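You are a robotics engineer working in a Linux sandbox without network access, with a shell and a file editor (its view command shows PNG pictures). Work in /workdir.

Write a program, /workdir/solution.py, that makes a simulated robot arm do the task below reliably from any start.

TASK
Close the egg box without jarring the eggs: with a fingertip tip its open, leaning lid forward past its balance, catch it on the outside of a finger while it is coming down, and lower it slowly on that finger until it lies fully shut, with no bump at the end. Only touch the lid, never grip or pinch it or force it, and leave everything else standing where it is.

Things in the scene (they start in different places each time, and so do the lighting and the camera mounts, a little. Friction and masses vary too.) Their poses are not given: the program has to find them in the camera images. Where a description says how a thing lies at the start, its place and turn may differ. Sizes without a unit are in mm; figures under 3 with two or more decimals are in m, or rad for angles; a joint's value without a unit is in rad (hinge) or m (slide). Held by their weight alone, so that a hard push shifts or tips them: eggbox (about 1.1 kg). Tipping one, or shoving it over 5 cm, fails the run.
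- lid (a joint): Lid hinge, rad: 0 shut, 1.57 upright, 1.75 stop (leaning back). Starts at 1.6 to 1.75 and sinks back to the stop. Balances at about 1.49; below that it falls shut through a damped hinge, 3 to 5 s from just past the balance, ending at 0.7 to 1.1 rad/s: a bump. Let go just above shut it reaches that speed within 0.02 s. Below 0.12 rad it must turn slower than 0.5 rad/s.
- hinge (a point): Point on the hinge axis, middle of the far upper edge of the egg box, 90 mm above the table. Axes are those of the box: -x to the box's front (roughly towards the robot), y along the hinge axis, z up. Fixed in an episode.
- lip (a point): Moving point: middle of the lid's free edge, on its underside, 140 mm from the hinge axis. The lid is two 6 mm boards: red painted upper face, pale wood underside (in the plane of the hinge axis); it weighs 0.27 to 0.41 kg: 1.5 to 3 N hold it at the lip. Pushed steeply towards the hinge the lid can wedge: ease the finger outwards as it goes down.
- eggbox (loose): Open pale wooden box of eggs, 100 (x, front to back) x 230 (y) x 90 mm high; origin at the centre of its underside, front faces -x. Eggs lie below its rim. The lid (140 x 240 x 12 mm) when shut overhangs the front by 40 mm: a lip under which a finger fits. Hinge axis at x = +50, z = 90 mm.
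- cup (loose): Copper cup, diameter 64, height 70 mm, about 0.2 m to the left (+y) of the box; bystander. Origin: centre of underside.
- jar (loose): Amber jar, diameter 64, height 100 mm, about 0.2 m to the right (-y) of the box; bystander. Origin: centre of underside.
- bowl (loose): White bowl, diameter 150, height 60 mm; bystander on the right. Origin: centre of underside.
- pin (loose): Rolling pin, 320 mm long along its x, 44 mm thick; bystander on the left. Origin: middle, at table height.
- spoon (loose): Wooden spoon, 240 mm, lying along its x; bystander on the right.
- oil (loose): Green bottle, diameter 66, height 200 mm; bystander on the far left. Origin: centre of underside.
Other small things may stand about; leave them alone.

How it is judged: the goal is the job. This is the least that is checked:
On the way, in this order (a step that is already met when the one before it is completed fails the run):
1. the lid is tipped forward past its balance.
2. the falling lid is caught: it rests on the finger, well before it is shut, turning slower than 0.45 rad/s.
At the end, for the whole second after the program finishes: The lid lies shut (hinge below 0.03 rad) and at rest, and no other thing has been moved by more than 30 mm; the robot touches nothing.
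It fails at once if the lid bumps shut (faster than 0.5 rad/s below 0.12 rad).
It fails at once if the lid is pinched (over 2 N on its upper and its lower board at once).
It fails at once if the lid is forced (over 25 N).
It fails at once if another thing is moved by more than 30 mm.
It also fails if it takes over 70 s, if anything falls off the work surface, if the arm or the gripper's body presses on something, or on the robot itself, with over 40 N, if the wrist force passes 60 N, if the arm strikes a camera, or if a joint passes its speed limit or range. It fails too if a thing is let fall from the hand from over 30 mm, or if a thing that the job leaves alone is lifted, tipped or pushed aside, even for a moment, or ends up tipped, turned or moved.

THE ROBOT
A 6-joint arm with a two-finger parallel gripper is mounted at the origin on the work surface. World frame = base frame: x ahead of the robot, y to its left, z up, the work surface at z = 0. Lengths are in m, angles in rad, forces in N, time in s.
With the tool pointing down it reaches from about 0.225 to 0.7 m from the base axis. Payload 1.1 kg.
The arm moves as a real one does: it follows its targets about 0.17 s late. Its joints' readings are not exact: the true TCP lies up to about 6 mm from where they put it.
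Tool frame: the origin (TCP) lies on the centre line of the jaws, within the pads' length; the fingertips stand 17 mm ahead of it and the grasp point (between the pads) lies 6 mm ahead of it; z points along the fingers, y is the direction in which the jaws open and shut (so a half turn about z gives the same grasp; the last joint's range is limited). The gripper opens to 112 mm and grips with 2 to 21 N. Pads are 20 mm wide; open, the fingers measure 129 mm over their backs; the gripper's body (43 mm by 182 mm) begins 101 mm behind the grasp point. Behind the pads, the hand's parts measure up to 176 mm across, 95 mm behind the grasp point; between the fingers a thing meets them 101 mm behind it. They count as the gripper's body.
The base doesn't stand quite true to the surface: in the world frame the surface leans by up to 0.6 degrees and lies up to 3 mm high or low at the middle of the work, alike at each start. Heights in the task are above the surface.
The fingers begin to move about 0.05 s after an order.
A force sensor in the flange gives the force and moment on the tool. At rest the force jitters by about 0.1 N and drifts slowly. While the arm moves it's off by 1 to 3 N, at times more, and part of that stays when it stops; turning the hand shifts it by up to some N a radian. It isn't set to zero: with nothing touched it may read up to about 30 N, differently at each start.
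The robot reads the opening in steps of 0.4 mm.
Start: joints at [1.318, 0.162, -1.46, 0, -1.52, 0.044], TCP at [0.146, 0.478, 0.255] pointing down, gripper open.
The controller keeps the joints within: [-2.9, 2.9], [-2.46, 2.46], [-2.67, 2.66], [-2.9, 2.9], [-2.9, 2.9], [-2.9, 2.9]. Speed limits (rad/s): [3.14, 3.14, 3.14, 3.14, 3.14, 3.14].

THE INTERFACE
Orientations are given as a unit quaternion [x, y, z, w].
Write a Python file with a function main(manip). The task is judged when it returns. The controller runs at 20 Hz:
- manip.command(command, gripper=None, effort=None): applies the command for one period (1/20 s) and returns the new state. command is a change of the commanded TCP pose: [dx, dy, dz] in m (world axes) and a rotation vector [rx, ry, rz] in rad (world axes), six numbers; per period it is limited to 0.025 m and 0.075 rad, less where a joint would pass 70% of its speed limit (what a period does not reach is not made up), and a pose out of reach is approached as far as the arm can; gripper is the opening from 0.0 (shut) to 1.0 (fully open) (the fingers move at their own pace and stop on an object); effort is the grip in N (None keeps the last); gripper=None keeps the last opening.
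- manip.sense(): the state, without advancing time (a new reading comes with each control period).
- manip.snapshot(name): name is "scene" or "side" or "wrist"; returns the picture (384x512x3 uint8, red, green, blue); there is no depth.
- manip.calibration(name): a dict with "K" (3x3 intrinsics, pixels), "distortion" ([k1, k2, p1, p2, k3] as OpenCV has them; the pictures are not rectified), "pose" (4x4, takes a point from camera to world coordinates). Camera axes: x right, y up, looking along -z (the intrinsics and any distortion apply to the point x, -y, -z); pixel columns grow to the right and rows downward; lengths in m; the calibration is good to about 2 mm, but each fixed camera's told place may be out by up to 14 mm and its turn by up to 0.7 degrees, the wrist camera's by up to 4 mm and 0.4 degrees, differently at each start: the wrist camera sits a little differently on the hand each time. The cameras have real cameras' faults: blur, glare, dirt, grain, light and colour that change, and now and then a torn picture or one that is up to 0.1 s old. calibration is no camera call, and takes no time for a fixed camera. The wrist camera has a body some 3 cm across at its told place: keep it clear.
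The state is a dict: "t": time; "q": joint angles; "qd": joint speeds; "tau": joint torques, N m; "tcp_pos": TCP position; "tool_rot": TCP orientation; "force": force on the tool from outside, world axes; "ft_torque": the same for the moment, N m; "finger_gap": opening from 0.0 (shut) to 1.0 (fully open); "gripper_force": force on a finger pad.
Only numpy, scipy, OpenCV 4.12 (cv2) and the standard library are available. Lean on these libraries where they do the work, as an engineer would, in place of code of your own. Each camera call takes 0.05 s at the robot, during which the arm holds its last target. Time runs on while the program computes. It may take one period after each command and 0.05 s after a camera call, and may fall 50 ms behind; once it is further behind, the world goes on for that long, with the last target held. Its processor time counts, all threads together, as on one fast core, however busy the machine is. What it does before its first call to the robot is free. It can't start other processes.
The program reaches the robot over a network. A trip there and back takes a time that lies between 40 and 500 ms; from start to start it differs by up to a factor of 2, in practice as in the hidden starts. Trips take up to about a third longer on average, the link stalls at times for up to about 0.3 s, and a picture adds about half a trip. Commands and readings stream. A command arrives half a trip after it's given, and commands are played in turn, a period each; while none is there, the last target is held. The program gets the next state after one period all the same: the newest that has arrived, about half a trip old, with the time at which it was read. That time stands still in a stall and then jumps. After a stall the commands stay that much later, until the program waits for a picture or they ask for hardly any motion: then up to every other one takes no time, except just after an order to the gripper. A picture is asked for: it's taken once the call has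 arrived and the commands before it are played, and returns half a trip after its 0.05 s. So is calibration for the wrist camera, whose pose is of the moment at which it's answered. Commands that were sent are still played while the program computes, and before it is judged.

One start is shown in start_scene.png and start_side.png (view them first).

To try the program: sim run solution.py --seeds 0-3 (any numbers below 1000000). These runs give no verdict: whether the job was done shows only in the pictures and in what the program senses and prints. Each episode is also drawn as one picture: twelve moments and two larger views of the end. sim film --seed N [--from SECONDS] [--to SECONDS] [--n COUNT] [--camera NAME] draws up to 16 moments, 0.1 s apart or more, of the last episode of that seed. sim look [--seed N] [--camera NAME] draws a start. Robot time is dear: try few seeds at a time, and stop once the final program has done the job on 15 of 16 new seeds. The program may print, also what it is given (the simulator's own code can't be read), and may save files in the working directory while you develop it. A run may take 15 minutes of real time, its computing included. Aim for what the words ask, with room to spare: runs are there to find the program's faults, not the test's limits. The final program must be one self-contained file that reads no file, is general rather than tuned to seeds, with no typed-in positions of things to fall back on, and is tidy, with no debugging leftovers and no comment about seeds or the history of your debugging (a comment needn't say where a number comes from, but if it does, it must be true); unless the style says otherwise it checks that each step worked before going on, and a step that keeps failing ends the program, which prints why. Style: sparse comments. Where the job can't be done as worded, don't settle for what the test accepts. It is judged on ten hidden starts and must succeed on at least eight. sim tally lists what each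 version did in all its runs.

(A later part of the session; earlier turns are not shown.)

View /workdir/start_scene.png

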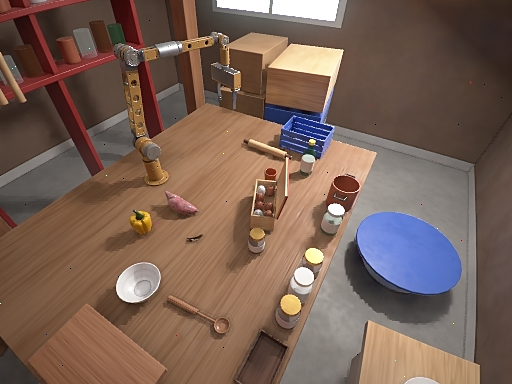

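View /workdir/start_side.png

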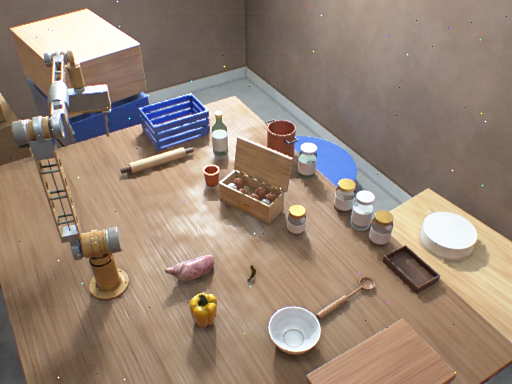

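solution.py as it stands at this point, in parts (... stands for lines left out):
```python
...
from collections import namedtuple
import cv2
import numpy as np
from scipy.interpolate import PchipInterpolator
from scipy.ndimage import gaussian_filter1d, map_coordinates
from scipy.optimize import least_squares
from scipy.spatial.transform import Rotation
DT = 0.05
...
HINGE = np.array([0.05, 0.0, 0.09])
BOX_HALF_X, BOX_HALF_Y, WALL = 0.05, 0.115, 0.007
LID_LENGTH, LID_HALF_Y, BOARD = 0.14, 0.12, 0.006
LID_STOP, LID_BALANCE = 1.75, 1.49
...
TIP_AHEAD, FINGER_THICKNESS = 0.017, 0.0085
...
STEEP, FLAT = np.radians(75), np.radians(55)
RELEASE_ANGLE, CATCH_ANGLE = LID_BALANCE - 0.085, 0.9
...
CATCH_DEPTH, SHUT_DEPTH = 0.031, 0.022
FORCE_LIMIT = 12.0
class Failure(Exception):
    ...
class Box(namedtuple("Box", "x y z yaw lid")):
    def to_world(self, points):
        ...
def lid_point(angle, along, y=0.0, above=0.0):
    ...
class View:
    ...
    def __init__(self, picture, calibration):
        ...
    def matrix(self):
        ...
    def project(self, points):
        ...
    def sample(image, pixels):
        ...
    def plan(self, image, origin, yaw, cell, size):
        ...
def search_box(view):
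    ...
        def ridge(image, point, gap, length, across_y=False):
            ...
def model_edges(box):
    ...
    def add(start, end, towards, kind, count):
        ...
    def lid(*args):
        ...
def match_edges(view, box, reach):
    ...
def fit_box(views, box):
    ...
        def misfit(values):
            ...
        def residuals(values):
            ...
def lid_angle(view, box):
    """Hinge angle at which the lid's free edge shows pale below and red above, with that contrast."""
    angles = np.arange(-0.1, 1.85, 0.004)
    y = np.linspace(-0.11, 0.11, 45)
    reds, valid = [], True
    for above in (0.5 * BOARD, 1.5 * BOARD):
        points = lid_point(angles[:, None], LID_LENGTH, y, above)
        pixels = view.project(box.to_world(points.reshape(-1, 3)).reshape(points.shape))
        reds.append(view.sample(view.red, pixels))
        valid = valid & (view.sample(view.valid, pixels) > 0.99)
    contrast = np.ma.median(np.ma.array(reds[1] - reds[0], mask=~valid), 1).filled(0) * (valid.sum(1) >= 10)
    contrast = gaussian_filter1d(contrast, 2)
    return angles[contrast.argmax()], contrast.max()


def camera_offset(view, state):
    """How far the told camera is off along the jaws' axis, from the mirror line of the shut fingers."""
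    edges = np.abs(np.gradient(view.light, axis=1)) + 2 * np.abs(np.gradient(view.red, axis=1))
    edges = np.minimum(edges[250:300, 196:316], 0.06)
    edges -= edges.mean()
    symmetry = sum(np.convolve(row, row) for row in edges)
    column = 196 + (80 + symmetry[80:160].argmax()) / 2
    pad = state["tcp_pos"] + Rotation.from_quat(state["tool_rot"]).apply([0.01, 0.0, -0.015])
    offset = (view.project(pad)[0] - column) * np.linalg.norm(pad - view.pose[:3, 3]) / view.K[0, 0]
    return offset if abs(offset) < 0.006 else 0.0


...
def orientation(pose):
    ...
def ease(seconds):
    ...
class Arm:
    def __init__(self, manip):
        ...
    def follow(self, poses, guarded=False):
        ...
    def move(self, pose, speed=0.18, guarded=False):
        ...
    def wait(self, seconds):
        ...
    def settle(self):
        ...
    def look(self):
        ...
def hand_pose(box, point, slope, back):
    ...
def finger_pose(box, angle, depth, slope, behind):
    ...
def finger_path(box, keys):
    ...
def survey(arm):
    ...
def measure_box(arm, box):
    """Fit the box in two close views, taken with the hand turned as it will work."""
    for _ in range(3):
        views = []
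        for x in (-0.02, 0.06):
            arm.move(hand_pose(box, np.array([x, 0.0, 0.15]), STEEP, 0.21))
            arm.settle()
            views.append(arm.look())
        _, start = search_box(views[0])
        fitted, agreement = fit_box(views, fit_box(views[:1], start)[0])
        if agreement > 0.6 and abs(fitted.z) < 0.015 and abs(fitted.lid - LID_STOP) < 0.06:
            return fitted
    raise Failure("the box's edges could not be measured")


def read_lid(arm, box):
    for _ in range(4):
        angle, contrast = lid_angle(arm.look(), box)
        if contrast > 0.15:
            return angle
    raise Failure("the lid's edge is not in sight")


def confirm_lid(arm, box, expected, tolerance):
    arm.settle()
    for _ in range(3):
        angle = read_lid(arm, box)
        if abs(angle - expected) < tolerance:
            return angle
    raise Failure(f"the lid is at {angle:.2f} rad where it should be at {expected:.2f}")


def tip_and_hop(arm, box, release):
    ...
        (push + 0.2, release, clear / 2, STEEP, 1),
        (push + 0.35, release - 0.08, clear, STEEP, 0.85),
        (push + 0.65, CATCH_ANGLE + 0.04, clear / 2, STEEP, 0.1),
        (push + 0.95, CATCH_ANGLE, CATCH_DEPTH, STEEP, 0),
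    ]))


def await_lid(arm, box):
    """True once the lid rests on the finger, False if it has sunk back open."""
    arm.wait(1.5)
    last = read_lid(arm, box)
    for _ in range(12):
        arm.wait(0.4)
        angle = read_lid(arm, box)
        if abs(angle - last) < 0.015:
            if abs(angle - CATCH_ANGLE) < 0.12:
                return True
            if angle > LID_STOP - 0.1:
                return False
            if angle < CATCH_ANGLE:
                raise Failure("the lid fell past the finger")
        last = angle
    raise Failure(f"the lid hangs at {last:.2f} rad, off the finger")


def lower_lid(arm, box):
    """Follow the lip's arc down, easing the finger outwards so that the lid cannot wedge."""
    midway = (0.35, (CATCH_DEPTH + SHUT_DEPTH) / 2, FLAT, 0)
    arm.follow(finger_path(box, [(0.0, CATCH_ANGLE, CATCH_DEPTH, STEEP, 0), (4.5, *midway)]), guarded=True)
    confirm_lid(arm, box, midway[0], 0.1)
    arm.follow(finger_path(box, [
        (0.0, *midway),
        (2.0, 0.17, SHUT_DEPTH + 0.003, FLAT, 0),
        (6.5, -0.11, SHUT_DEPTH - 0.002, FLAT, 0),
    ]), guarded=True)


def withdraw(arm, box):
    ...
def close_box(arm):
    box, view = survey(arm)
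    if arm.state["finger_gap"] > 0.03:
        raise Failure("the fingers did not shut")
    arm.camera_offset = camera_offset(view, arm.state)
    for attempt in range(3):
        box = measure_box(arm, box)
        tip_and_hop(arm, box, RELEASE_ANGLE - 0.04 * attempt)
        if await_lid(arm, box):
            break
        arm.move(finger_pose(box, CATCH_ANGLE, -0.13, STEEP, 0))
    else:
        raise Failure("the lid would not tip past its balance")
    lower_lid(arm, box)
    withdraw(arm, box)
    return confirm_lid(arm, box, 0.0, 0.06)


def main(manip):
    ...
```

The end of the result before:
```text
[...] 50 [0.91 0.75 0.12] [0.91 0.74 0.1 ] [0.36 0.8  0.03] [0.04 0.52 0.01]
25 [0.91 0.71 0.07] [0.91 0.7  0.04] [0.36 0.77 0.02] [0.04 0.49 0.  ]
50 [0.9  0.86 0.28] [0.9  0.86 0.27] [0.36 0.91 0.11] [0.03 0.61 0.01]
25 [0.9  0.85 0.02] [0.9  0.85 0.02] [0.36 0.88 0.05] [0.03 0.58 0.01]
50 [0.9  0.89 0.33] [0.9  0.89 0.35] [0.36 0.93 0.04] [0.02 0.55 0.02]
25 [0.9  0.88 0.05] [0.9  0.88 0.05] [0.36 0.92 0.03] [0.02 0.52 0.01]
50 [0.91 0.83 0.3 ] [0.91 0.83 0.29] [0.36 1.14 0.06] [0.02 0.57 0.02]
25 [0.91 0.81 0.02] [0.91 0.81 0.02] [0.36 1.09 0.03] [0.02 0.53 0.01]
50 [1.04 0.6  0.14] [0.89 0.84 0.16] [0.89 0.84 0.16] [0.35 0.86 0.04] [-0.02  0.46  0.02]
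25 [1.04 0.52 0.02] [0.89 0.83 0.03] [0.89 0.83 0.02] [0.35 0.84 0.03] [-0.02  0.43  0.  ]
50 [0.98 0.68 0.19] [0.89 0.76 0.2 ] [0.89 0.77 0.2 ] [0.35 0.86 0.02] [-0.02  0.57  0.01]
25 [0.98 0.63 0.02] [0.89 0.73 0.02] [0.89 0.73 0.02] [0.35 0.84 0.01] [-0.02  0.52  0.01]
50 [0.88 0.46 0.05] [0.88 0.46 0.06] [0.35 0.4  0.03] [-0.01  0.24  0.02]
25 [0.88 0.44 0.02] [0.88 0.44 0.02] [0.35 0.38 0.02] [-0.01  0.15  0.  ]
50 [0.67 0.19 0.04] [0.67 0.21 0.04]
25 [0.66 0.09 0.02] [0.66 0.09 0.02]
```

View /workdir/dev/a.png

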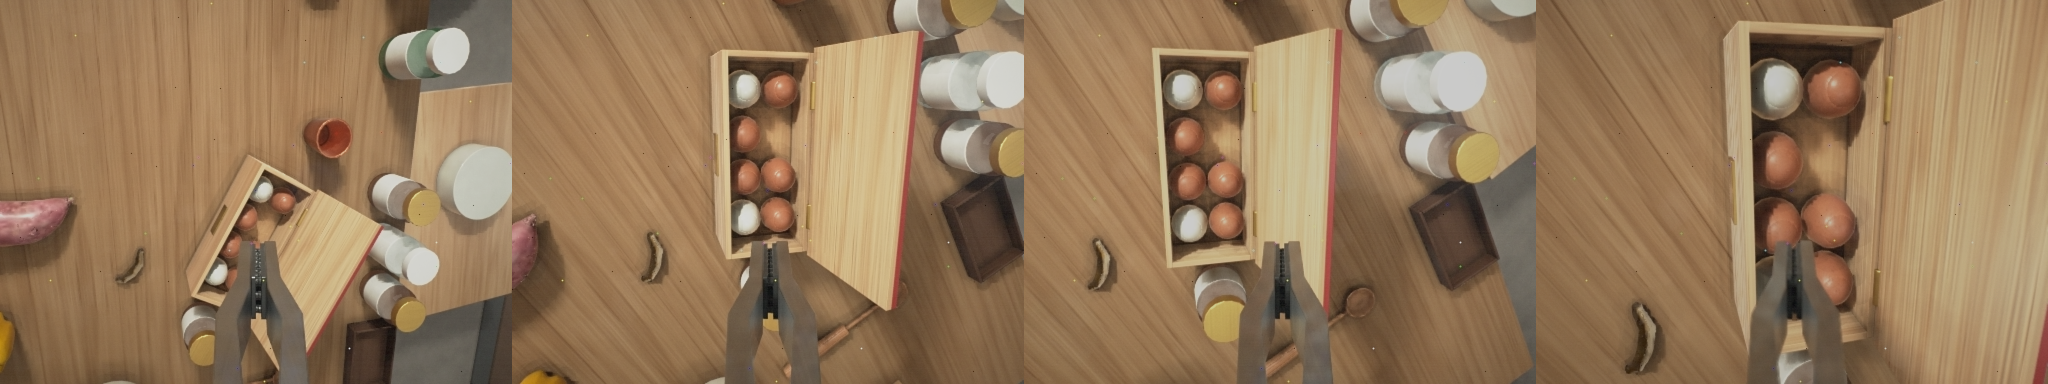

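```bash
cd /workdir; python3 - <<'E'
s=open('solution.py').read()
def rep(a,b):
    global s
    assert s.count(a)==1,a
    s=s.replace(a,b)
def cut(a,b,new):
    global s
    s=s[:s.index(a)]+new+s[s.index(b):]
rep('''shows pale below and red above, with that contrast."""''','''shows pale below and red above; NaN if it doesn't show."""''')
cut("    contrast = np.ma.median(","def camera_offset",'''    # A low quantile, because the row of brown eggs is red in parts too.
    contrast = [np.quantile(row[seen], 0.25) if seen.sum() >= 10 else 0.0
                for row, seen in zip(reds[1] - reds[0], valid)]
    contrast = gaussian_filter1d(contrast, 2)
    return angles[contrast.argmax()] if contrast.max() > 0.1 else np.nan


''')
cut("def read_lid","def confirm_lid","")
rep('''    for _ in range(3):
        angle = read_lid(arm, box)
''','''    for _ in range(4):
        angle = lid_angle(arm.look(), box)
''')
rep('''f"the lid is at {angle:.2f} rad where it should be at {expected:.2f}"''','''f"the lid is not seen at {expected:.2f} rad (reading: {angle:.2f})"''')
cut("def await_lid","def lower_lid",'''def await_lid(arm, box):
    """Whether the lid comes down and stays on the finger."""
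    arm.wait(1.2)
    deadline, last = arm.state["t"] + 4.0, np.nan
    for _ in range(20):
        arm.wait(0.3)
        angle = lid_angle(arm.look(), box)
        if abs(angle - CATCH_ANGLE) < 0.07 and abs(angle - last) < 0.015:
            return True
        on_its_way = CATCH_ANGLE - 0.07 < angle < LID_BALANCE
        if arm.state["t"] > deadline and not on_its_way:
            return False
        last = angle
    raise Failure(f"the lid hangs at {last:.2f} rad, off the finger")


''')
rep("for attempt in range(3)","for attempt in range(2)")
rep("0.04 * attempt","0.05 * attempt")
rep('"the box\'s edges could not be measured"','"the box could not be measured with its lid standing open"')
rep('"the lid would not tip past its balance"','"the lid did not come down on the finger"')
open('solution.py','w').write(s)
E
cat solution.py dev/tail.py > dev/logged.py
sed 's/RELEASE_ANGLE - 0.05 \* attempt/RELEASE_ANGLE + 0.12 - 0.17 * attempt/' dev/logged.py > dev/retry.py; sim run dev/retry.py --seeds 0 | grep -v -e search_box -e fit_box;  python3 dev/an2.py 1; cat solution.py
```

```text
seed 0: ran (46.67 s, 1.72 s of it while the program computed)
  peaks (forces smoothed over 0.04 s; joint_speed as a share of its limit): {'wrist_N': 2.74, 'joint_speed': 0.39}
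  printed:
    3.4 camera_offset -0.0016
    7.0 measure_box [0.6005, -0.1506, -0.0032, -0.5102, 1.7599]
    12.7 tip_and_hop None
    14.1 lid_angle nan
    14.7 lid_angle nan
    15.2 lid_angle nan
    15.8 lid_angle nan
    16.4 lid_angle nan
    16.9 lid_angle nan
    17.5 lid_angle nan
    18.0 lid_angle nan
    18.0 await_lid 0.0
    21.6 measure_box [0.6004, -0.151, -0.0021, -0.5101, 1.7558]
    27.2 tip_and_hop None
    28.7 lid_angle 0.896
    29.4 lid_angle 0.9
    29.4 await_lid 1.0
    34.7 lid_angle 0.352
    41.4 lower_lid None
    44.6 withdraw None
    45.1 lid_angle 0.016
    The lid was caught, lowered and is shut (seen at 0.016 rad).
    key 920351
seed 0 drawn, picture: /workdir/pics/film_19_0.png
1 run
r_920351.pkl [ 0.6  -0.15 -0.   -0.51  1.76] w<.15: 0.127  w all 0.187 dF 3.6  catch margin 1.01 (step 0.5) max stall 0.27 |q|max [2.29 1.52] lid [nan, nan, nan, nan, nan, nan, nan, nan, 0.896, 0.9, 0.352, 0.016] tries 2
"""Close the egg box: tip the lid over its balance, catch it on a finger's back, lower it."""
from collections import namedtuple

import cv2
import numpy as np
from scipy.interpolate import PchipInterpolator
from scipy.ndimage import gaussian_filter1d, map_coordinates
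from scipy.optimize import least_squares
from scipy.spatial.transform import Rotation

DT = 0.05

# Egg box, in its own frame.
HINGE = np.array([0.05, 0.0, 0.09])
BOX_HALF_X, BOX_HALF_Y, WALL = 0.05, 0.115, 0.007
LID_LENGTH, LID_HALF_Y, BOARD = 0.14, 0.12, 0.006
LID_STOP, LID_BALANCE = 1.75, 1.49

# Shut fingers.
TIP_AHEAD, FINGER_THICKNESS = 0.017, 0.0085

# The hand's slope below level: steep for tipping, flatter to get under the lip.
STEEP, FLAT = np.radians(75), np.radians(55)
RELEASE_ANGLE, CATCH_ANGLE = LID_BALANCE - 0.085, 0.9
# How far the fingertip reaches past the lid's edge.
CATCH_DEPTH, SHUT_DEPTH = 0.031, 0.022
FORCE_LIMIT = 12.0


class Failure(Exception):
    pass


class Box(namedtuple("Box", "x y z yaw lid")):
    def to_world(self, points):
        return Rotation.from_euler("z", self.yaw).apply(points) + self[:3]


def lid_point(angle, along, y=0.0, above=0.0):
    """Box-frame point `along` from the hinge and `above` the lid's underside."""
    c, s = np.cos(angle), np.sin(angle)
    return HINGE + np.stack(np.broadcast_arrays(above * s - along * c, y, along * s + above * c), -1)


# ---------------------------------------------------------------- vision

class View:
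    """A wrist picture as lighting-independent maps, with its camera."""

    def __init__(self, picture, calibration):
        self.K = np.array(calibration["K"], float)
        self.pose = np.array(calibration["pose"], float)
        picture = cv2.undistort(cv2.medianBlur(picture, 3), self.K, np.array(calibration["distortion"], float))
        self.colour = cv2.GaussianBlur(picture.astype(np.float32), (0, 0), 0.7)
        log = np.log(self.colour + 4.0)
        self.red = log[..., 0] - log[..., 1]
        self.light = log[..., 1].copy()
        self.valid = np.ones_like(self.red)
        self.valid[[0, 1, -2, -1]] = self.valid[:, [0, 1, -2, -1]] = 0
        # The shut fingers and the gripper's body hide part of every picture.
        fingers = np.array([[225, 228], [287, 228], [322, 320], [322, 384], [190, 384], [190, 320]])
        cv2.fillConvexPoly(self.valid, fingers, 0)
        self.valid[360:, 80:432] = 0

    def matrix(self):
        return self.K @ np.diag([1.0, -1.0, -1.0]) @ np.linalg.inv(self.pose)[:3]

    def project(self, points):
        matrix = self.matrix()
        h = points @ matrix[:, :3].T + matrix[:, 3]
        return h[..., :2] / np.maximum(h[..., 2:], 1e-3)

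    @staticmethod
    def sample(image, pixels):
        return map_coordinates(image, [pixels[..., 1], pixels[..., 0]], order=1)

    def plan(self, image, origin, yaw, cell, size):
        """The image resampled on a level grid that starts at `origin` and is turned by `yaw`."""
        grid = np.zeros((4, 3))
        grid[:3, :2] = Rotation.from_euler("z", yaw).as_matrix()[:, :2] * cell
        grid[:, 2] = [*origin, 1.0]
        return cv2.warpPerspective(image, self.matrix() @ grid, (size, size),
                                   flags=cv2.INTER_LINEAR | cv2.WARP_INVERSE_MAP)


def search_box(view):
    """Best place for the open lid's red-and-pale top edge together with the pale rim."""
    cell, size = 0.002, 320
    axis = -view.pose[:3, 2]
    middle = view.pose[:3, 3] + axis * (0.15 - view.pose[2, 3]) / axis[2]
    stripe = lid_point(LID_STOP, LID_LENGTH, above=1.5 * BOARD)
    best = (-np.inf, None)
    for yaw in np.radians(np.arange(-45, 45.1, 1.5)):
        grid = Box(*middle[:2], 0.0, yaw, LID_STOP)
        corner = np.array([-size * cell / 2, -size * cell / 2, 0.0])

        def ridge(image, point, gap, length, across_y=False):
            origin = grid.to_world(corner + point)
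            plan, valid = (view.plan(m, origin, yaw, cell, size) for m in (image, view.valid))
            sides = [np.roll(plan, k, 1 - across_y) for k in (gap, -gap)]
            valid = np.minimum(np.roll(valid, gap, 1 - across_y), np.roll(valid, -gap, 1 - across_y))
            contrast = np.clip(plan - np.maximum(*sides), -0.1, 0.3) * (valid > 0.99)
            count = int(length / cell) | 1
            return cv2.blur(contrast, (count, 1) if across_y else (1, count), borderType=cv2.BORDER_CONSTANT)

        score = 2 * ridge(view.red, stripe, 3, 2 * LID_HALF_Y)
        score += 0.5 * ridge(view.light, [WALL / 2 - BOX_HALF_X, 0, HINGE[2]], 4, 2 * BOX_HALF_Y)
        for side in (-1, 1):
            score += 0.25 * ridge(view.light, [0, side * (BOX_HALF_Y - WALL / 2), HINGE[2]], 4, 2 * BOX_HALF_X, True)
        _, peak, _, (column, row) = cv2.minMaxLoc(score)
        if peak > best[0]:
            best = (peak, Box(*grid.to_world(corner + [column * cell, row * cell, 0.0]), yaw, LID_STOP))
    return best


def model_edges(box):
    """Short pieces of the visible edges (two ends, a point on the redder or lighter side) and their kinds."""
    pieces, kinds = [], []

    def add(start, end, towards, kind, count):
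        points = np.linspace(start, end, count + 1)
        pieces.append(np.stack([points[:-1], points[1:], (points[:-1] + points[1:]) / 2 + towards], 1))
        kinds.extend([kind] * count)

    def lid(*args):
        return lid_point(box.lid, *args)

    up = (lid(0, 0, 1) - HINGE) * 0.003
    y = LID_HALF_Y - 0.004
    add(lid(LID_LENGTH, -y, BOARD), lid(LID_LENGTH, y, BOARD), up, "red", 12)
    add(lid(LID_LENGTH, -y, 2 * BOARD), lid(LID_LENGTH, y, 2 * BOARD), -up, "red", 12)
    x, y, z = BOX_HALF_X, BOX_HALF_Y, HINGE[2]
    add([-x + WALL, -y + WALL, z], [-x + WALL, y - WALL, z], [-0.003, 0, 0], "light", 10)
    add([-x, -y, z], [-x, y, z], [0.003, 0, 0], "any", 10)
    for side in (-1, 1):
        inward = np.array([0, -0.003 * side, 0])
        add([-x + WALL, side * (y - WALL), z], [x - WALL, side * (y - WALL), z], -inward, "light", 4)
        add([-x, side * y, z], [x - WALL, side * y, z], inward, "any", 4)
        add(lid(0.02, side * LID_HALF_Y), lid(LID_LENGTH - 0.004, side * LID_HALF_Y), inward, "any", 4)
        add(lid(LID_LENGTH, side * LID_HALF_Y, 1.2 * BOARD), lid(LID_LENGTH, side * LID_HALF_Y, 1.8 * BOARD),
            inward, "red", 1)
    pieces = np.concatenate(pieces)
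    return box.to_world(pieces.reshape(-1, 3)).reshape(pieces.shape), np.array(kinds)


def match_edges(view, box, reach):
    """For each model piece: the image edge nearby (pixel, normal) and whether it was seen and found."""
    pieces, kinds = model_edges(box)
    start, end, side = view.project(pieces).transpose(1, 0, 2)
    middle = (start + end) / 2
    normal = (end - start)[:, ::-1] * [1, -1]
    normal /= np.linalg.norm(normal, axis=1, keepdims=True)
    normal *= np.sign(np.sum(normal * (side - middle), 1, keepdims=True))
    step = 0.25
    offsets = np.arange(-reach - 1, reach + 1.01, step)
    along = np.linspace(start, end, 9, axis=1)
    pixels = along[:, :, None] + offsets[:, None] * normal[:, None, None]
    seen = view.sample(view.valid, pixels).min((1, 2)) > 0.99
    red, light = (gaussian_filter1d(view.sample(m, pixels).mean(1), 2, order=1, mode="nearest") / step
                  for m in (view.red, view.light))
    strength = np.select([kinds[:, None] == "red", kinds[:, None] == "light"], [red, light], np.hypot(light, 2 * red))
    peak = (strength * np.exp(-0.5 * (offsets / (1.5 * reach)) ** 2)).argmax(1)
    found = seen & (strength[np.arange(len(peak)), peak] > 0.02) & (np.abs(offsets[peak]) <= reach)
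    return middle + offsets[peak, None] * normal, normal, seen, found


def fit_box(views, box):
    """Refine the open box's pose on its edges; returns it with the share of edge pieces that agree."""
    for reach in (7, 4, 3, 2.5):
        matches = [match_edges(view, box, reach) for view in views]

        def misfit(values):
            middles = model_edges(Box(*values))[0][:, :2].mean(1)
            return np.concatenate([np.sum((view.project(middles) - pixel) * normal, 1)[found]
                                   for view, (pixel, normal, _, found) in zip(views, matches)])

        def residuals(values):
            return np.r_[misfit(values), values[2] / 0.004, (values[4] - LID_STOP) / 0.01]

        box = Box(*least_squares(residuals, box, loss="soft_l1", f_scale=0.7,
                                 x_scale=[1, 1, 1, 8, 8], max_nfev=12).x)
    seen = sum(match[2].sum() for match in matches)
    return box, np.sum(np.abs(misfit(box)) < 1.5) / max(seen, 20)


def lid_angle(view, box):
    """Hinge angle at which the lid's free edge shows pale below and red above; NaN if it doesn't show."""
    angles = np.arange(-0.1, 1.85, 0.004)
    y = np.linspace(-0.11, 0.11, 45)
    reds, valid = [], True
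    for above in (0.5 * BOARD, 1.5 * BOARD):
        points = lid_point(angles[:, None], LID_LENGTH, y, above)
        pixels = view.project(box.to_world(points.reshape(-1, 3)).reshape(points.shape))
        reds.append(view.sample(view.red, pixels))
        valid = valid & (view.sample(view.valid, pixels) > 0.99)
    # A low quantile, because the row of brown eggs is red in parts too.
    contrast = [np.quantile(row[seen], 0.25) if seen.sum() >= 10 else 0.0
                for row, seen in zip(reds[1] - reds[0], valid)]
    contrast = gaussian_filter1d(contrast, 2)
    return angles[contrast.argmax()] if contrast.max() > 0.1 else np.nan


def camera_offset(view, state):
    """How far the told camera is off along the jaws' axis, from the mirror line of the shut fingers."""
    edges = np.abs(np.gradient(view.light, axis=1)) + 2 * np.abs(np.gradient(view.red, axis=1))
    edges = np.minimum(edges[250:300, 196:316], 0.06)
    edges -= edges.mean()
    symmetry = sum(np.convolve(row, row) for row in edges)
    column = 196 + (80 + symmetry[80:160].argmax()) / 2
    pad = state["tcp_pos"] + Rotation.from_quat(state["tool_rot"]).apply([0.01, 0.0, -0.015])
    offset = (view.project(pad)[0] - column) * np.linalg.norm(pad - view.pose[:3, 3]) / view.K[0, 0]
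    return offset if abs(offset) < 0.006 else 0.0


# ---------------------------------------------------------------- motion

def orientation(pose):
    """A pose is [x, y, z, heading, slope below level, roll]; at roll 0 the jaws open in the upright plane."""
    return Rotation.from_euler("ZYZ", [pose[3], np.pi / 2 + pose[4], pose[5] + np.pi / 2])


def ease(seconds):
    steps = max(int(np.ceil(seconds / DT)), 1)
    return 0.5 - 0.5 * np.cos(np.linspace(0, np.pi, steps + 1)[1:])


class Arm:
    def __init__(self, manip):
        self.manip = manip
        self.state = manip.command(np.zeros(6), gripper=0.0, effort=8.0)
        jaws = Rotation.from_quat(self.state["tool_rot"]).apply([0, 1, 0])
        self.pose = np.array([*self.state["tcp_pos"], np.arctan2(jaws[1], jaws[0]), np.pi / 2, 0.0])
        self.camera_offset = 0.0

    def follow(self, poses, guarded=False):
        start_force, strained = self.state["force"], 0
        for pose in poses:
            turn = (orientation(pose) * orientation(self.pose).inv()).as_rotvec()
            self.state = self.manip.command(np.r_[pose[:3] - self.pose[:3], turn])
            self.pose = pose
            strained = strained + 1 if np.linalg.norm(self.state["force"] - start_force) > FORCE_LIMIT else 0
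            if guarded and strained >= 3:
                raise Failure("the finger met too much force")

    def move(self, pose, speed=0.18, guarded=False):
        change = pose - self.pose
        seconds = max(np.linalg.norm(change[:3]) / speed, np.linalg.norm(change[3:]) / 0.7, 0.6)
        self.follow(self.pose + ease(seconds)[:, None] * change, guarded)

    def wait(self, seconds):
        self.follow([self.pose] * round(seconds / DT))

    def settle(self):
        """Wait until the arm is seen at rest at its target."""
        self.wait(0.5)
        for _ in range(40):
            error = np.linalg.norm(self.state["tcp_pos"] - self.pose[:3])
            if error < 0.004 and np.abs(self.state["qd"]).max() < 0.02:
                return
            self.wait(DT)
        if error > 0.008:
            raise Failure(f"the arm stopped {error * 1000:.0f} mm short of its target")

    def look(self):
        picture = self.manip.snapshot("wrist")
        view = View(picture, self.manip.calibration("wrist"))
        view.pose[:3, 3] += self.camera_offset * view.pose[:3, 0]
        self.state = self.manip.sense()
        return view


def hand_pose(box, point, slope, back):
    """The TCP `back` metres up the tool's axis from a box-frame point, the hand square to the hinge."""
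    # Half a turn of roll keeps the last joint in range when the box is turned to the left.
    roll = np.pi if box.yaw - np.arctan2(box.y, box.x) > 0.1 else 0.0
    tcp = point + back * np.array([-np.cos(slope), 0.0, np.sin(slope)])
    return np.array([*box.to_world(tcp), box.yaw, slope, roll])


def finger_pose(box, angle, depth, slope, behind):
    """A finger's back on the edge of the lid at `angle`, the tip `depth` past that edge.

    `behind` is 1 for the lid's upper face and 0 for its underside.
    """
    across = np.array([np.sin(slope), 0.0, np.cos(slope)])
    edge = lid_point(angle, LID_LENGTH, above=2 * BOARD * behind)
    return hand_pose(box, edge + (2 * behind - 1) * FINGER_THICKNESS * across, slope, TIP_AHEAD - depth)


def finger_path(box, keys):
    """One pose per period through keys of (time, angle, depth, slope, behind), starting and ending at rest."""
    keys = np.array(keys, float)
    end = keys[-1, 0]
    times = np.r_[-1.0, keys[:, 0], end + 1.0]
    curve = PchipInterpolator(times, np.pad(keys[:, 1:], ((1, 1), (0, 0)), "edge"))
    return [finger_pose(box, *values) for values in curve(np.linspace(0, end, round(end / DT) + 1)[1:])]


# ---------------------------------------------------------------- the job

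def survey(arm):
    """Look over the surface ahead, then to either side, until the open box shows."""
    for bearing in (0.0, 0.35, -0.35):
        arm.move(np.array([0.5 * np.cos(bearing), 0.5 * np.sin(bearing), 0.48, bearing, STEEP, 0.0]), speed=0.22)
        arm.settle()
        for _ in range(2):
            view = arm.look()
            score, box = search_box(view)
            box, agreement = fit_box([view], box)
            if score > 0.2 and agreement > 0.6:
                return box, view
    raise Failure("no open egg box in sight")


def measure_box(arm, box):
    """Fit the box in two close views, taken with the hand turned as it will work."""
    for _ in range(3):
        views = []
        for x in (-0.02, 0.06):
            arm.move(hand_pose(box, np.array([x, 0.0, 0.15]), STEEP, 0.21))
            arm.settle()
            views.append(arm.look())
        _, start = search_box(views[0])
        fitted, agreement = fit_box(views, fit_box(views[:1], start)[0])
        if agreement > 0.6 and abs(fitted.z) < 0.015 and abs(fitted.lid - LID_STOP) < 0.06:
            return fitted
    raise Failure("the box could not be measured with its lid standing open")


def confirm_lid(arm, box, expected, tolerance):
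    arm.settle()
    for _ in range(4):
        angle = lid_angle(arm.look(), box)
        if abs(angle - expected) < tolerance:
            return angle
    raise Failure(f"the lid is not seen at {expected:.2f} rad (reading: {angle:.2f})")


def tip_and_hop(arm, box, release):
    """Push the lid over its balance from behind, then hop over its edge into its path."""
    start, depth, clear = box.lid + 0.11, 0.017, -0.022
    arm.move(finger_pose(box, start, clear, STEEP, 1))
    arm.move(finger_pose(box, start, depth, STEEP, 1), speed=0.04, guarded=True)
    push = 2.0
    arm.follow(finger_path(box, [
        (0.0, start, depth, STEEP, 1),
        (push, release, depth, STEEP, 1),
        (push + 0.2, release, clear / 2, STEEP, 1),
        (push + 0.35, release - 0.08, clear, STEEP, 0.85),
        (push + 0.65, CATCH_ANGLE + 0.04, clear / 2, STEEP, 0.1),
        (push + 0.95, CATCH_ANGLE, CATCH_DEPTH, STEEP, 0),
    ]))


def await_lid(arm, box):
    """Whether the lid comes down and stays on the finger."""
    arm.wait(1.2)
    deadline, last = arm.state["t"] + 4.0, np.nan
    for _ in range(20):
        arm.wait(0.3)
        angle = lid_angle(arm.look(), box)
        if abs(angle - CATCH_ANGLE) < 0.07 and abs(angle - last) < 0.015:
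            return True
        on_its_way = CATCH_ANGLE - 0.07 < angle < LID_BALANCE
        if arm.state["t"] > deadline and not on_its_way:
            return False
        last = angle
    raise Failure(f"the lid hangs at {last:.2f} rad, off the finger")


def lower_lid(arm, box):
    """Follow the lip's arc down, easing the finger outwards so that the lid cannot wedge."""
    midway = (0.35, (CATCH_DEPTH + SHUT_DEPTH) / 2, FLAT, 0)
    arm.follow(finger_path(box, [(0.0, CATCH_ANGLE, CATCH_DEPTH, STEEP, 0), (4.5, *midway)]), guarded=True)
    confirm_lid(arm, box, midway[0], 0.1)
    arm.follow(finger_path(box, [
        (0.0, *midway),
        (2.0, 0.17, SHUT_DEPTH + 0.003, FLAT, 0),
        (6.5, -0.11, SHUT_DEPTH - 0.002, FLAT, 0),
    ]), guarded=True)


def withdraw(arm, box):
    outwards = np.array([-np.cos(box.yaw), -np.sin(box.yaw), 0, 0, 0, 0])
    arm.move(arm.pose + 0.025 * outwards, speed=0.015)
    arm.move(hand_pose(box, lid_point(0.0, LID_LENGTH + 0.04), STEEP, 0.09), speed=0.08)


def close_box(arm):
    box, view = survey(arm)
    if arm.state["finger_gap"] > 0.03:
        raise Failure("the fingers did not shut")
    arm.camera_offset = camera_offset(view, arm.state)
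    for attempt in range(2):
        box = measure_box(arm, box)
        tip_and_hop(arm, box, RELEASE_ANGLE - 0.05 * attempt)
        if await_lid(arm, box):
            break
        arm.move(finger_pose(box, CATCH_ANGLE, -0.13, STEEP, 0))
    else:
        raise Failure("the lid did not come down on the finger")
    lower_lid(arm, box)
    withdraw(arm, box)
    return confirm_lid(arm, box, 0.0, 0.06)


def main(manip):
    try:
        angle = close_box(Arm(manip))
        print(f"The lid was caught, lowered and is shut (seen at {angle:.3f} rad).")
    except Failure as failure:
        print(f"Stopped: {failure}.")
```

```bash
cd /workdir; python3 - <<'E'
s=open('solution.py').read()
s=s.replace("np.arange(-45, 45.1, 1.5)","np.arange(-54, 54.1, 1.5)")
s=s.replace("as lighting-independent maps, with its camera","as maps of redness and log brightness, with its camera")
s=s.replace('''        self.colour = cv2.GaussianBlur(picture.astype(np.float32), (0, 0), 0.7)
        log = np.log(self.colour + 4.0)
''','''        log = np.log(cv2.GaussianBlur(picture.astype(np.float32), (0, 0), 0.7) + 4.0)
''')
open('solution.py','w').write(s)
E
sim run solution.py --seeds 100-107
```

```text
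seed 100: ran (32.22 s, 1.29 s of it while the program computed)
  peaks (forces smoothed over 0.04 s; joint_speed as a share of its limit): {'wrist_N': 2.86, 'joint_speed': 0.34}
  printed:
    The lid was caught, lowered and is shut (seen at 0.000 rad).
seed 101: ran (36.82 s, 1.24 s of it while the program computed)
  peaks (forces smoothed over 0.04 s; joint_speed as a share of its limit): {'wrist_N': 2.94, 'joint_speed': 0.31}
  printed:
    The lid was caught, lowered and is shut (seen at 0.016 rad).
seed 102: ran (33.06 s, 1.25 s of it while the program computed)
  peaks (forces smoothed over 0.04 s; joint_speed as a share of its limit): {'wrist_N': 3.61, 'joint_speed': 0.31}
  printed:
    The lid was caught, lowered and is shut (seen at 0.000 rad).
seed 103: ran (35.81 s, 1.18 s of it while the program computed)
  peaks (forces smoothed over 0.04 s; joint_speed as a share of its limit): {'wrist_N': 2.92, 'joint_speed': 0.31}
  printed:
    The lid was caught, lowered and is shut (seen at 0.016 rad).
seed 104: ran (33.54 s, 1.29 s of it while the program computed)
  peaks (forces smoothed over 0.04 s; joint_speed as a share of its limit): {'wrist_N': 2.18, 'joint_speed': 0.31}
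  printed:
    The lid was caught, lowered and is shut (seen at -0.004 rad).
seed 105: ran (34.44 s, 1.44 s of it while the program computed)
  peaks (forces smoothed over 0.04 s; joint_speed as a share of its limit): {'wrist_N': 2.24, 'joint_speed': 0.32}
  printed:
    The lid was caught, lowered and is shut (seen at 0.004 rad).
seed 106: ran (33.13 s, 1.27 s of it while the program computed)
  peaks (forces smoothed over 0.04 s; joint_speed as a share of its limit): {'wrist_N': 2.21, 'joint_speed': 0.33}
  printed:
    The lid was caught, lowered and is shut (seen at 0.020 rad).
seed 107: ran (36.23 s, 1.27 s of it while the program computed)
  peaks (forces smoothed over 0.04 s; joint_speed as a share of its limit): {'wrist_N': 4.89, 'joint_speed': 0.33}
  printed:
    The lid was caught, lowered and is shut (seen at 0.008 rad).
seed 100 drawn, picture: /workdir/pics/film_27_100.png
seed 101 drawn, picture: /workdir/pics/film_27_101.png
seed 102 drawn, picture: /workdir/pics/film_27_102.png
seed 103 drawn, picture: /workdir/pics/film_27_103.png
seed 104 drawn, picture: /workdir/pics/film_27_104.png
seed 105 drawn, picture: /workdir/pics/film_27_105.png
seed 106 drawn, picture: /workdir/pics/film_27_106.png
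seed 107 drawn, picture: /workdir/pics/film_27_107.png
8 run
```

```bash
cd /workdir; sim run solution.py --seeds 108-115 | grep -v drawn; sim tally; python3 - <<'E'
import cv2,glob,numpy as np
ims=[]
for s in range(100,116):
    im=cv2.imread(glob.glob(f'pics/film_*_{s}.png')[0])
    a=cv2.resize(im[40:190,70:250],(270,225)); b=cv2.resize(im[450+40:450+190,970:1150],(270,225))
    x=np.hstack([a,b]); cv2.putText(x,str(s),(5,20),0,.7,(0,255,255),2); ims.append(x)
cv2.imwrite('dev/a.png',np.vstack([np.hstack(ims[i:i+4]) for i in range(0,16,4)]))
E
sim film --seed 107 --from 26.5 --to 29.5 --n 16 --camera wrist
```

View /workdir/dev/a.png

```text
seed 108: ran (32.51 s, 1.25 s of it while the program computed)
  peaks (forces smoothed over 0.04 s; joint_speed as a share of its limit): {'wrist_N': 4.79, 'joint_speed': 0.31}
  printed:
    The lid was caught, lowered and is shut (seen at 0.008 rad).
seed 109: ran (33.54 s, 1.24 s of it while the program computed)
  peaks (forces smoothed over 0.04 s; joint_speed as a share of its limit): {'wrist_N': 2.33, 'joint_speed': 0.31}
  printed:
    The lid was caught, lowered and is shut (seen at -0.004 rad).
seed 110: ran (33.11 s, 1.33 s of it while the program computed)
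  peaks (forces smoothed over 0.04 s; joint_speed as a share of its limit): {'wrist_N': 2.73, 'joint_speed': 0.31}
  printed:
    The lid was caught, lowered and is shut (seen at 0.016 rad).
seed 111: ran (36.65 s, 1.44 s of it while the program computed)
  peaks (forces smoothed over 0.04 s; joint_speed as a share of its limit): {'wrist_N': 3.41, 'joint_speed': 0.33}
  printed:
    The lid was caught, lowered and is shut (seen at 0.016 rad).
seed 112: ran (32.98 s, 1.27 s of it while the program computed)
  peaks (forces smoothed over 0.04 s; joint_speed as a share of its limit): {'wrist_N': 1.81, 'joint_speed': 0.3}
  printed:
    The lid was caught, lowered and is shut (seen at 0.004 rad).
seed 113: ran (37.59 s, 1.48 s of it while the program computed)
  peaks (forces smoothed over 0.04 s; joint_speed as a share of its limit): {'wrist_N': 3.31, 'joint_speed': 0.32}
  printed:
    The lid was caught, lowered and is shut (seen at 0.040 rad).
seed 114: ran (36.7 s, 1.47 s of it while the program computed)
  peaks (forces smoothed over 0.04 s; joint_speed as a share of its limit): {'wrist_N': 3.52, 'joint_speed': 0.32}
  printed:
    The lid was caught, lowered and is shut (seen at 0.008 rad).
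seed 115: ran (36.3 s, 1.29 s of it while the program computed)
  peaks (forces smoothed over 0.04 s; joint_speed as a share of its limit): {'wrist_N': 2.59, 'joint_speed': 0.32}
  printed:
    The lid was caught, lowered and is shut (seen at 0.008 rad).
8 run
version 1, dev/probe0.py: 1 runs, on seeds 1; peak wrist force 2 N, highest fall 0 mm, largest shift of a thing to be left alone 0 mm
version 2, dev/probe1.py: 8 runs, on seeds 2-9; peak wrist force 1 N, highest fall 0 mm, largest shift of a thing to be left alone 0 mm
version 3, dev/logged.py: 7 runs, on seeds 2-8; peak wrist force 5 N, highest fall 0 mm, largest shift of a thing to be left alone 0 mm
version 4, dev/logged.py: 1 runs, on seeds 9; peak wrist force 3 N, highest fall 0 mm, largest shift of a thing to be left alone 0 mm
version 5, dev/retry.py: 1 runs, on seeds 0; peak wrist force 2 N, highest fall 0 mm, largest shift of a thing to be left alone 0 mm
version 6, dev/retry.py: 1 runs, on seeds 0; peak wrist force 3 N, highest fall 0 mm, largest shift of a thing to be left alone 0 mm
version 7, solution.py as it stands: 16 runs, on seeds 100-115; peak wrist force 5 N, highest fall 0 mm, largest shift of a thing to be left alone 0 mm
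picture: /workdir/pics/part_3_107.png
```

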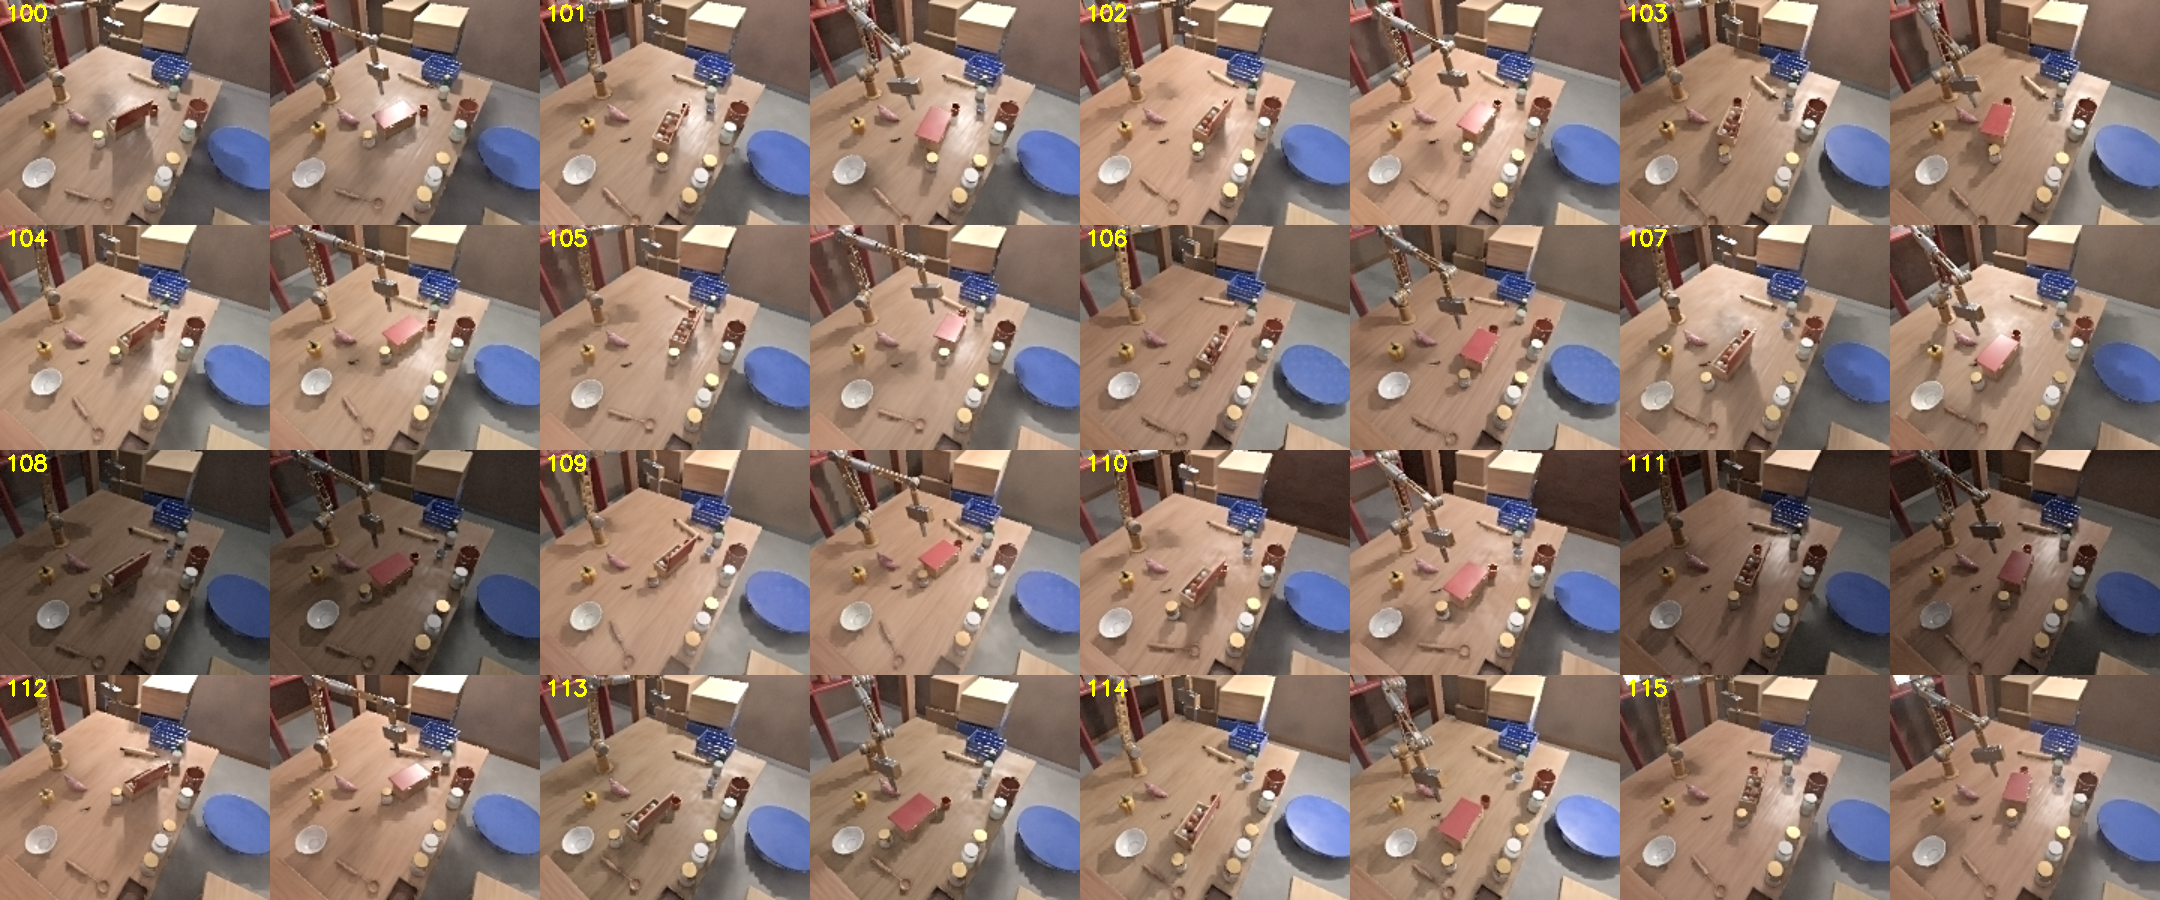

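```bash
cd /workdir; sim film --seed 113 --from 26.5 --to 32.5 --n 16 --camera wrist; ls pics/film_*_113.png; python3 - <<'E'
import cv2,glob,numpy as np
im=cv2.imread(glob.glob('pics/film_*_113.png')[0]); cv2.imwrite('dev/a.png',cv2.resize(im[675:],None,fx=1.6,fy=1.6,interpolation=cv2.INTER_CUBIC))
E
```

View /workdir/dev/a.png

View /workdir/pics/part_4_113.png

View /workdir/pics/part_3_107.png

```text
picture: /workdir/pics/part_4_113.png
pics/film_35_113.png
```

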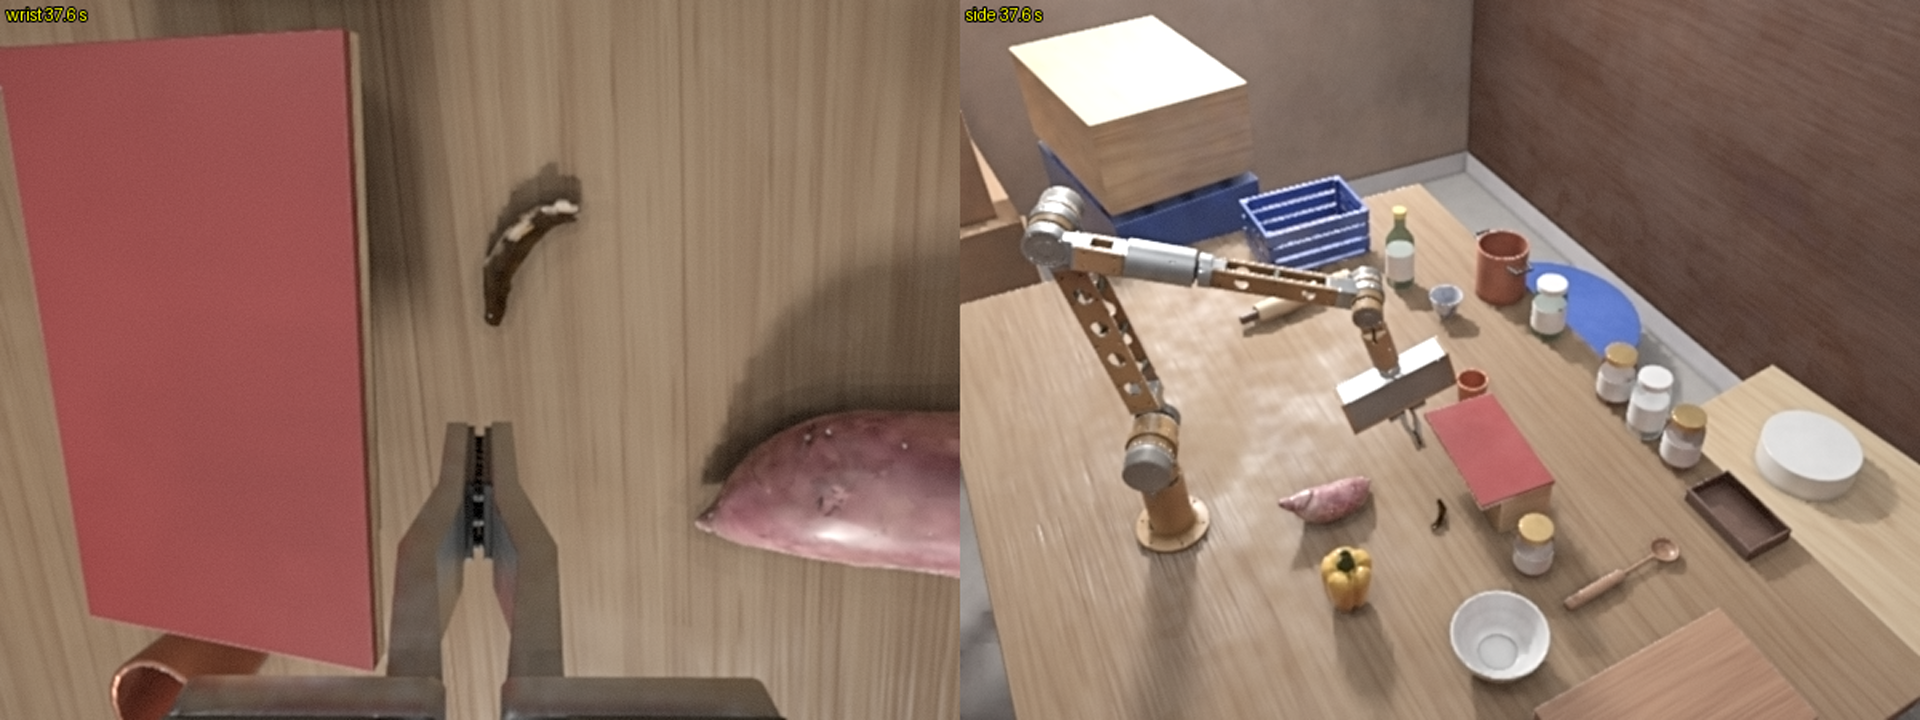

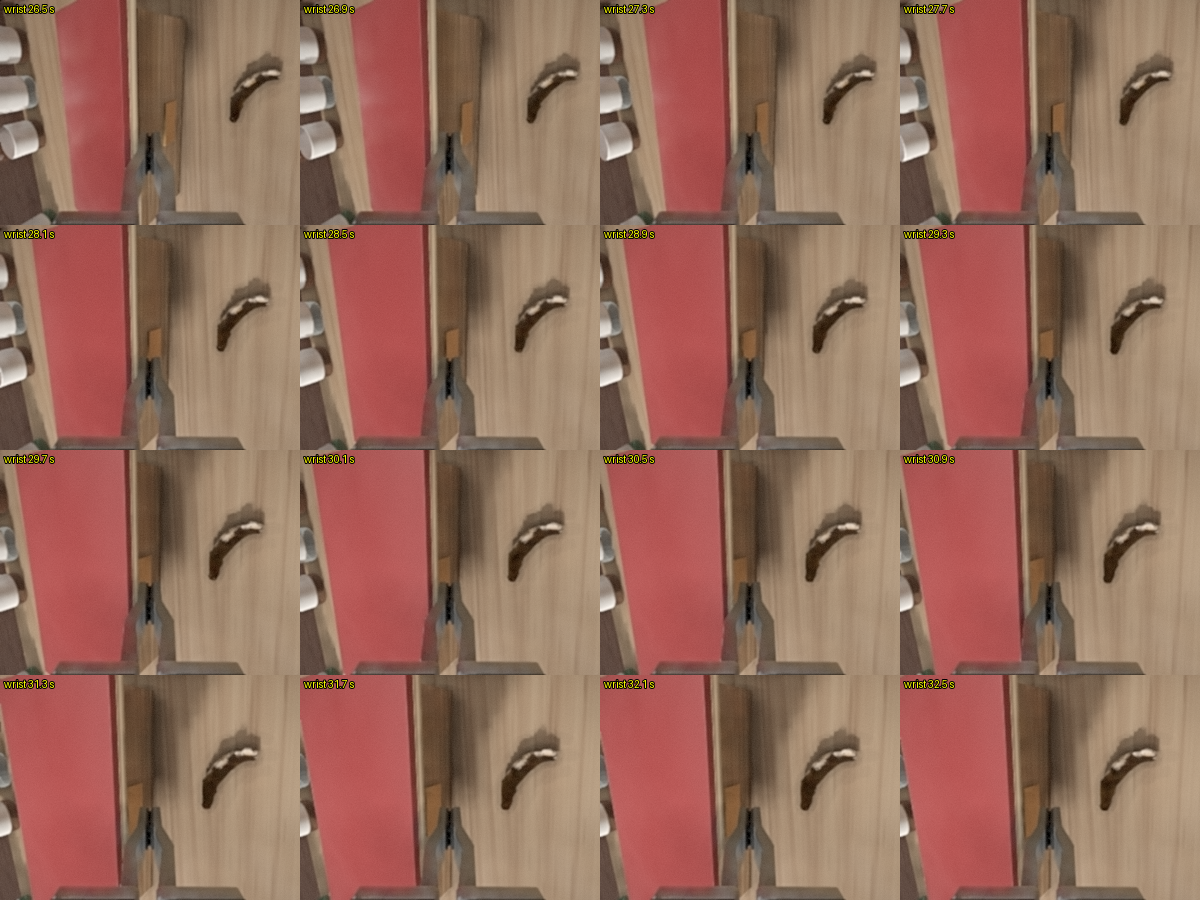

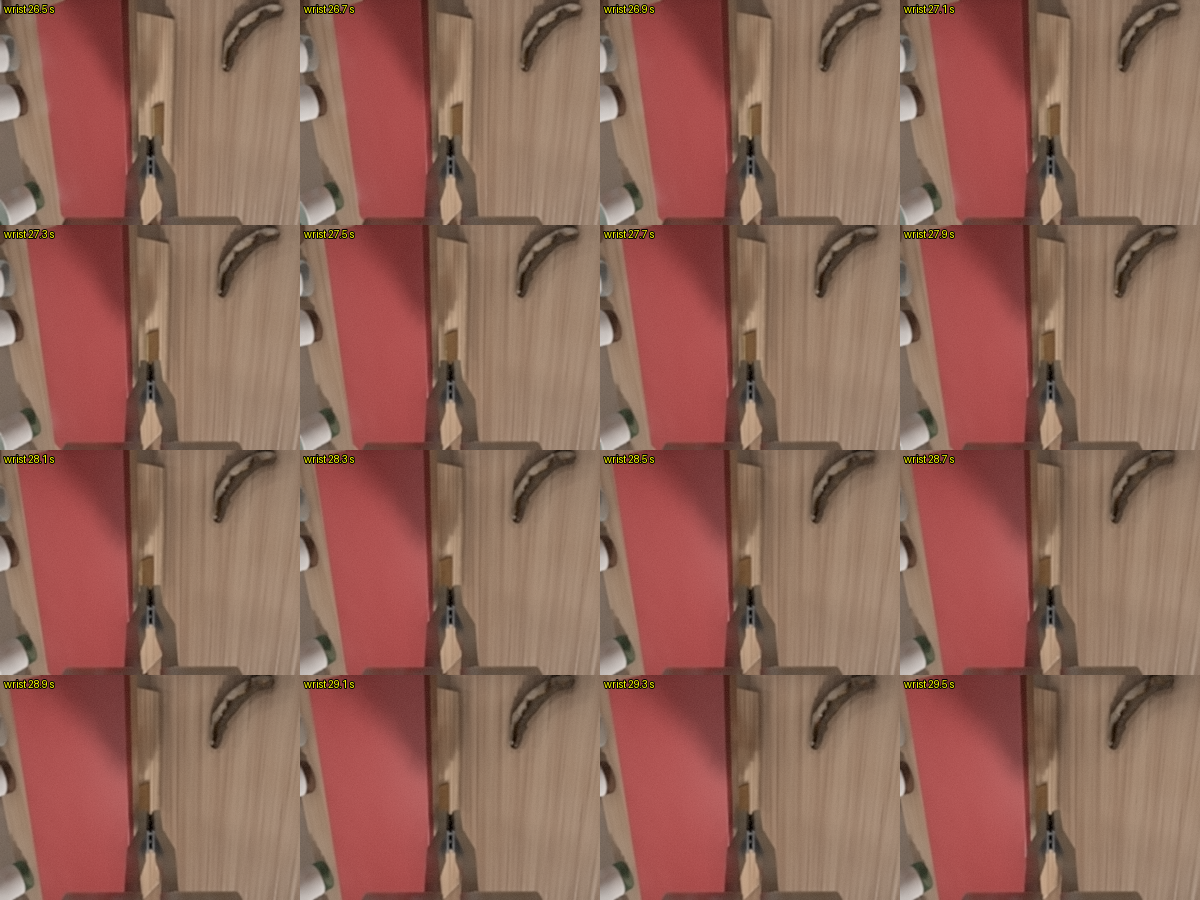

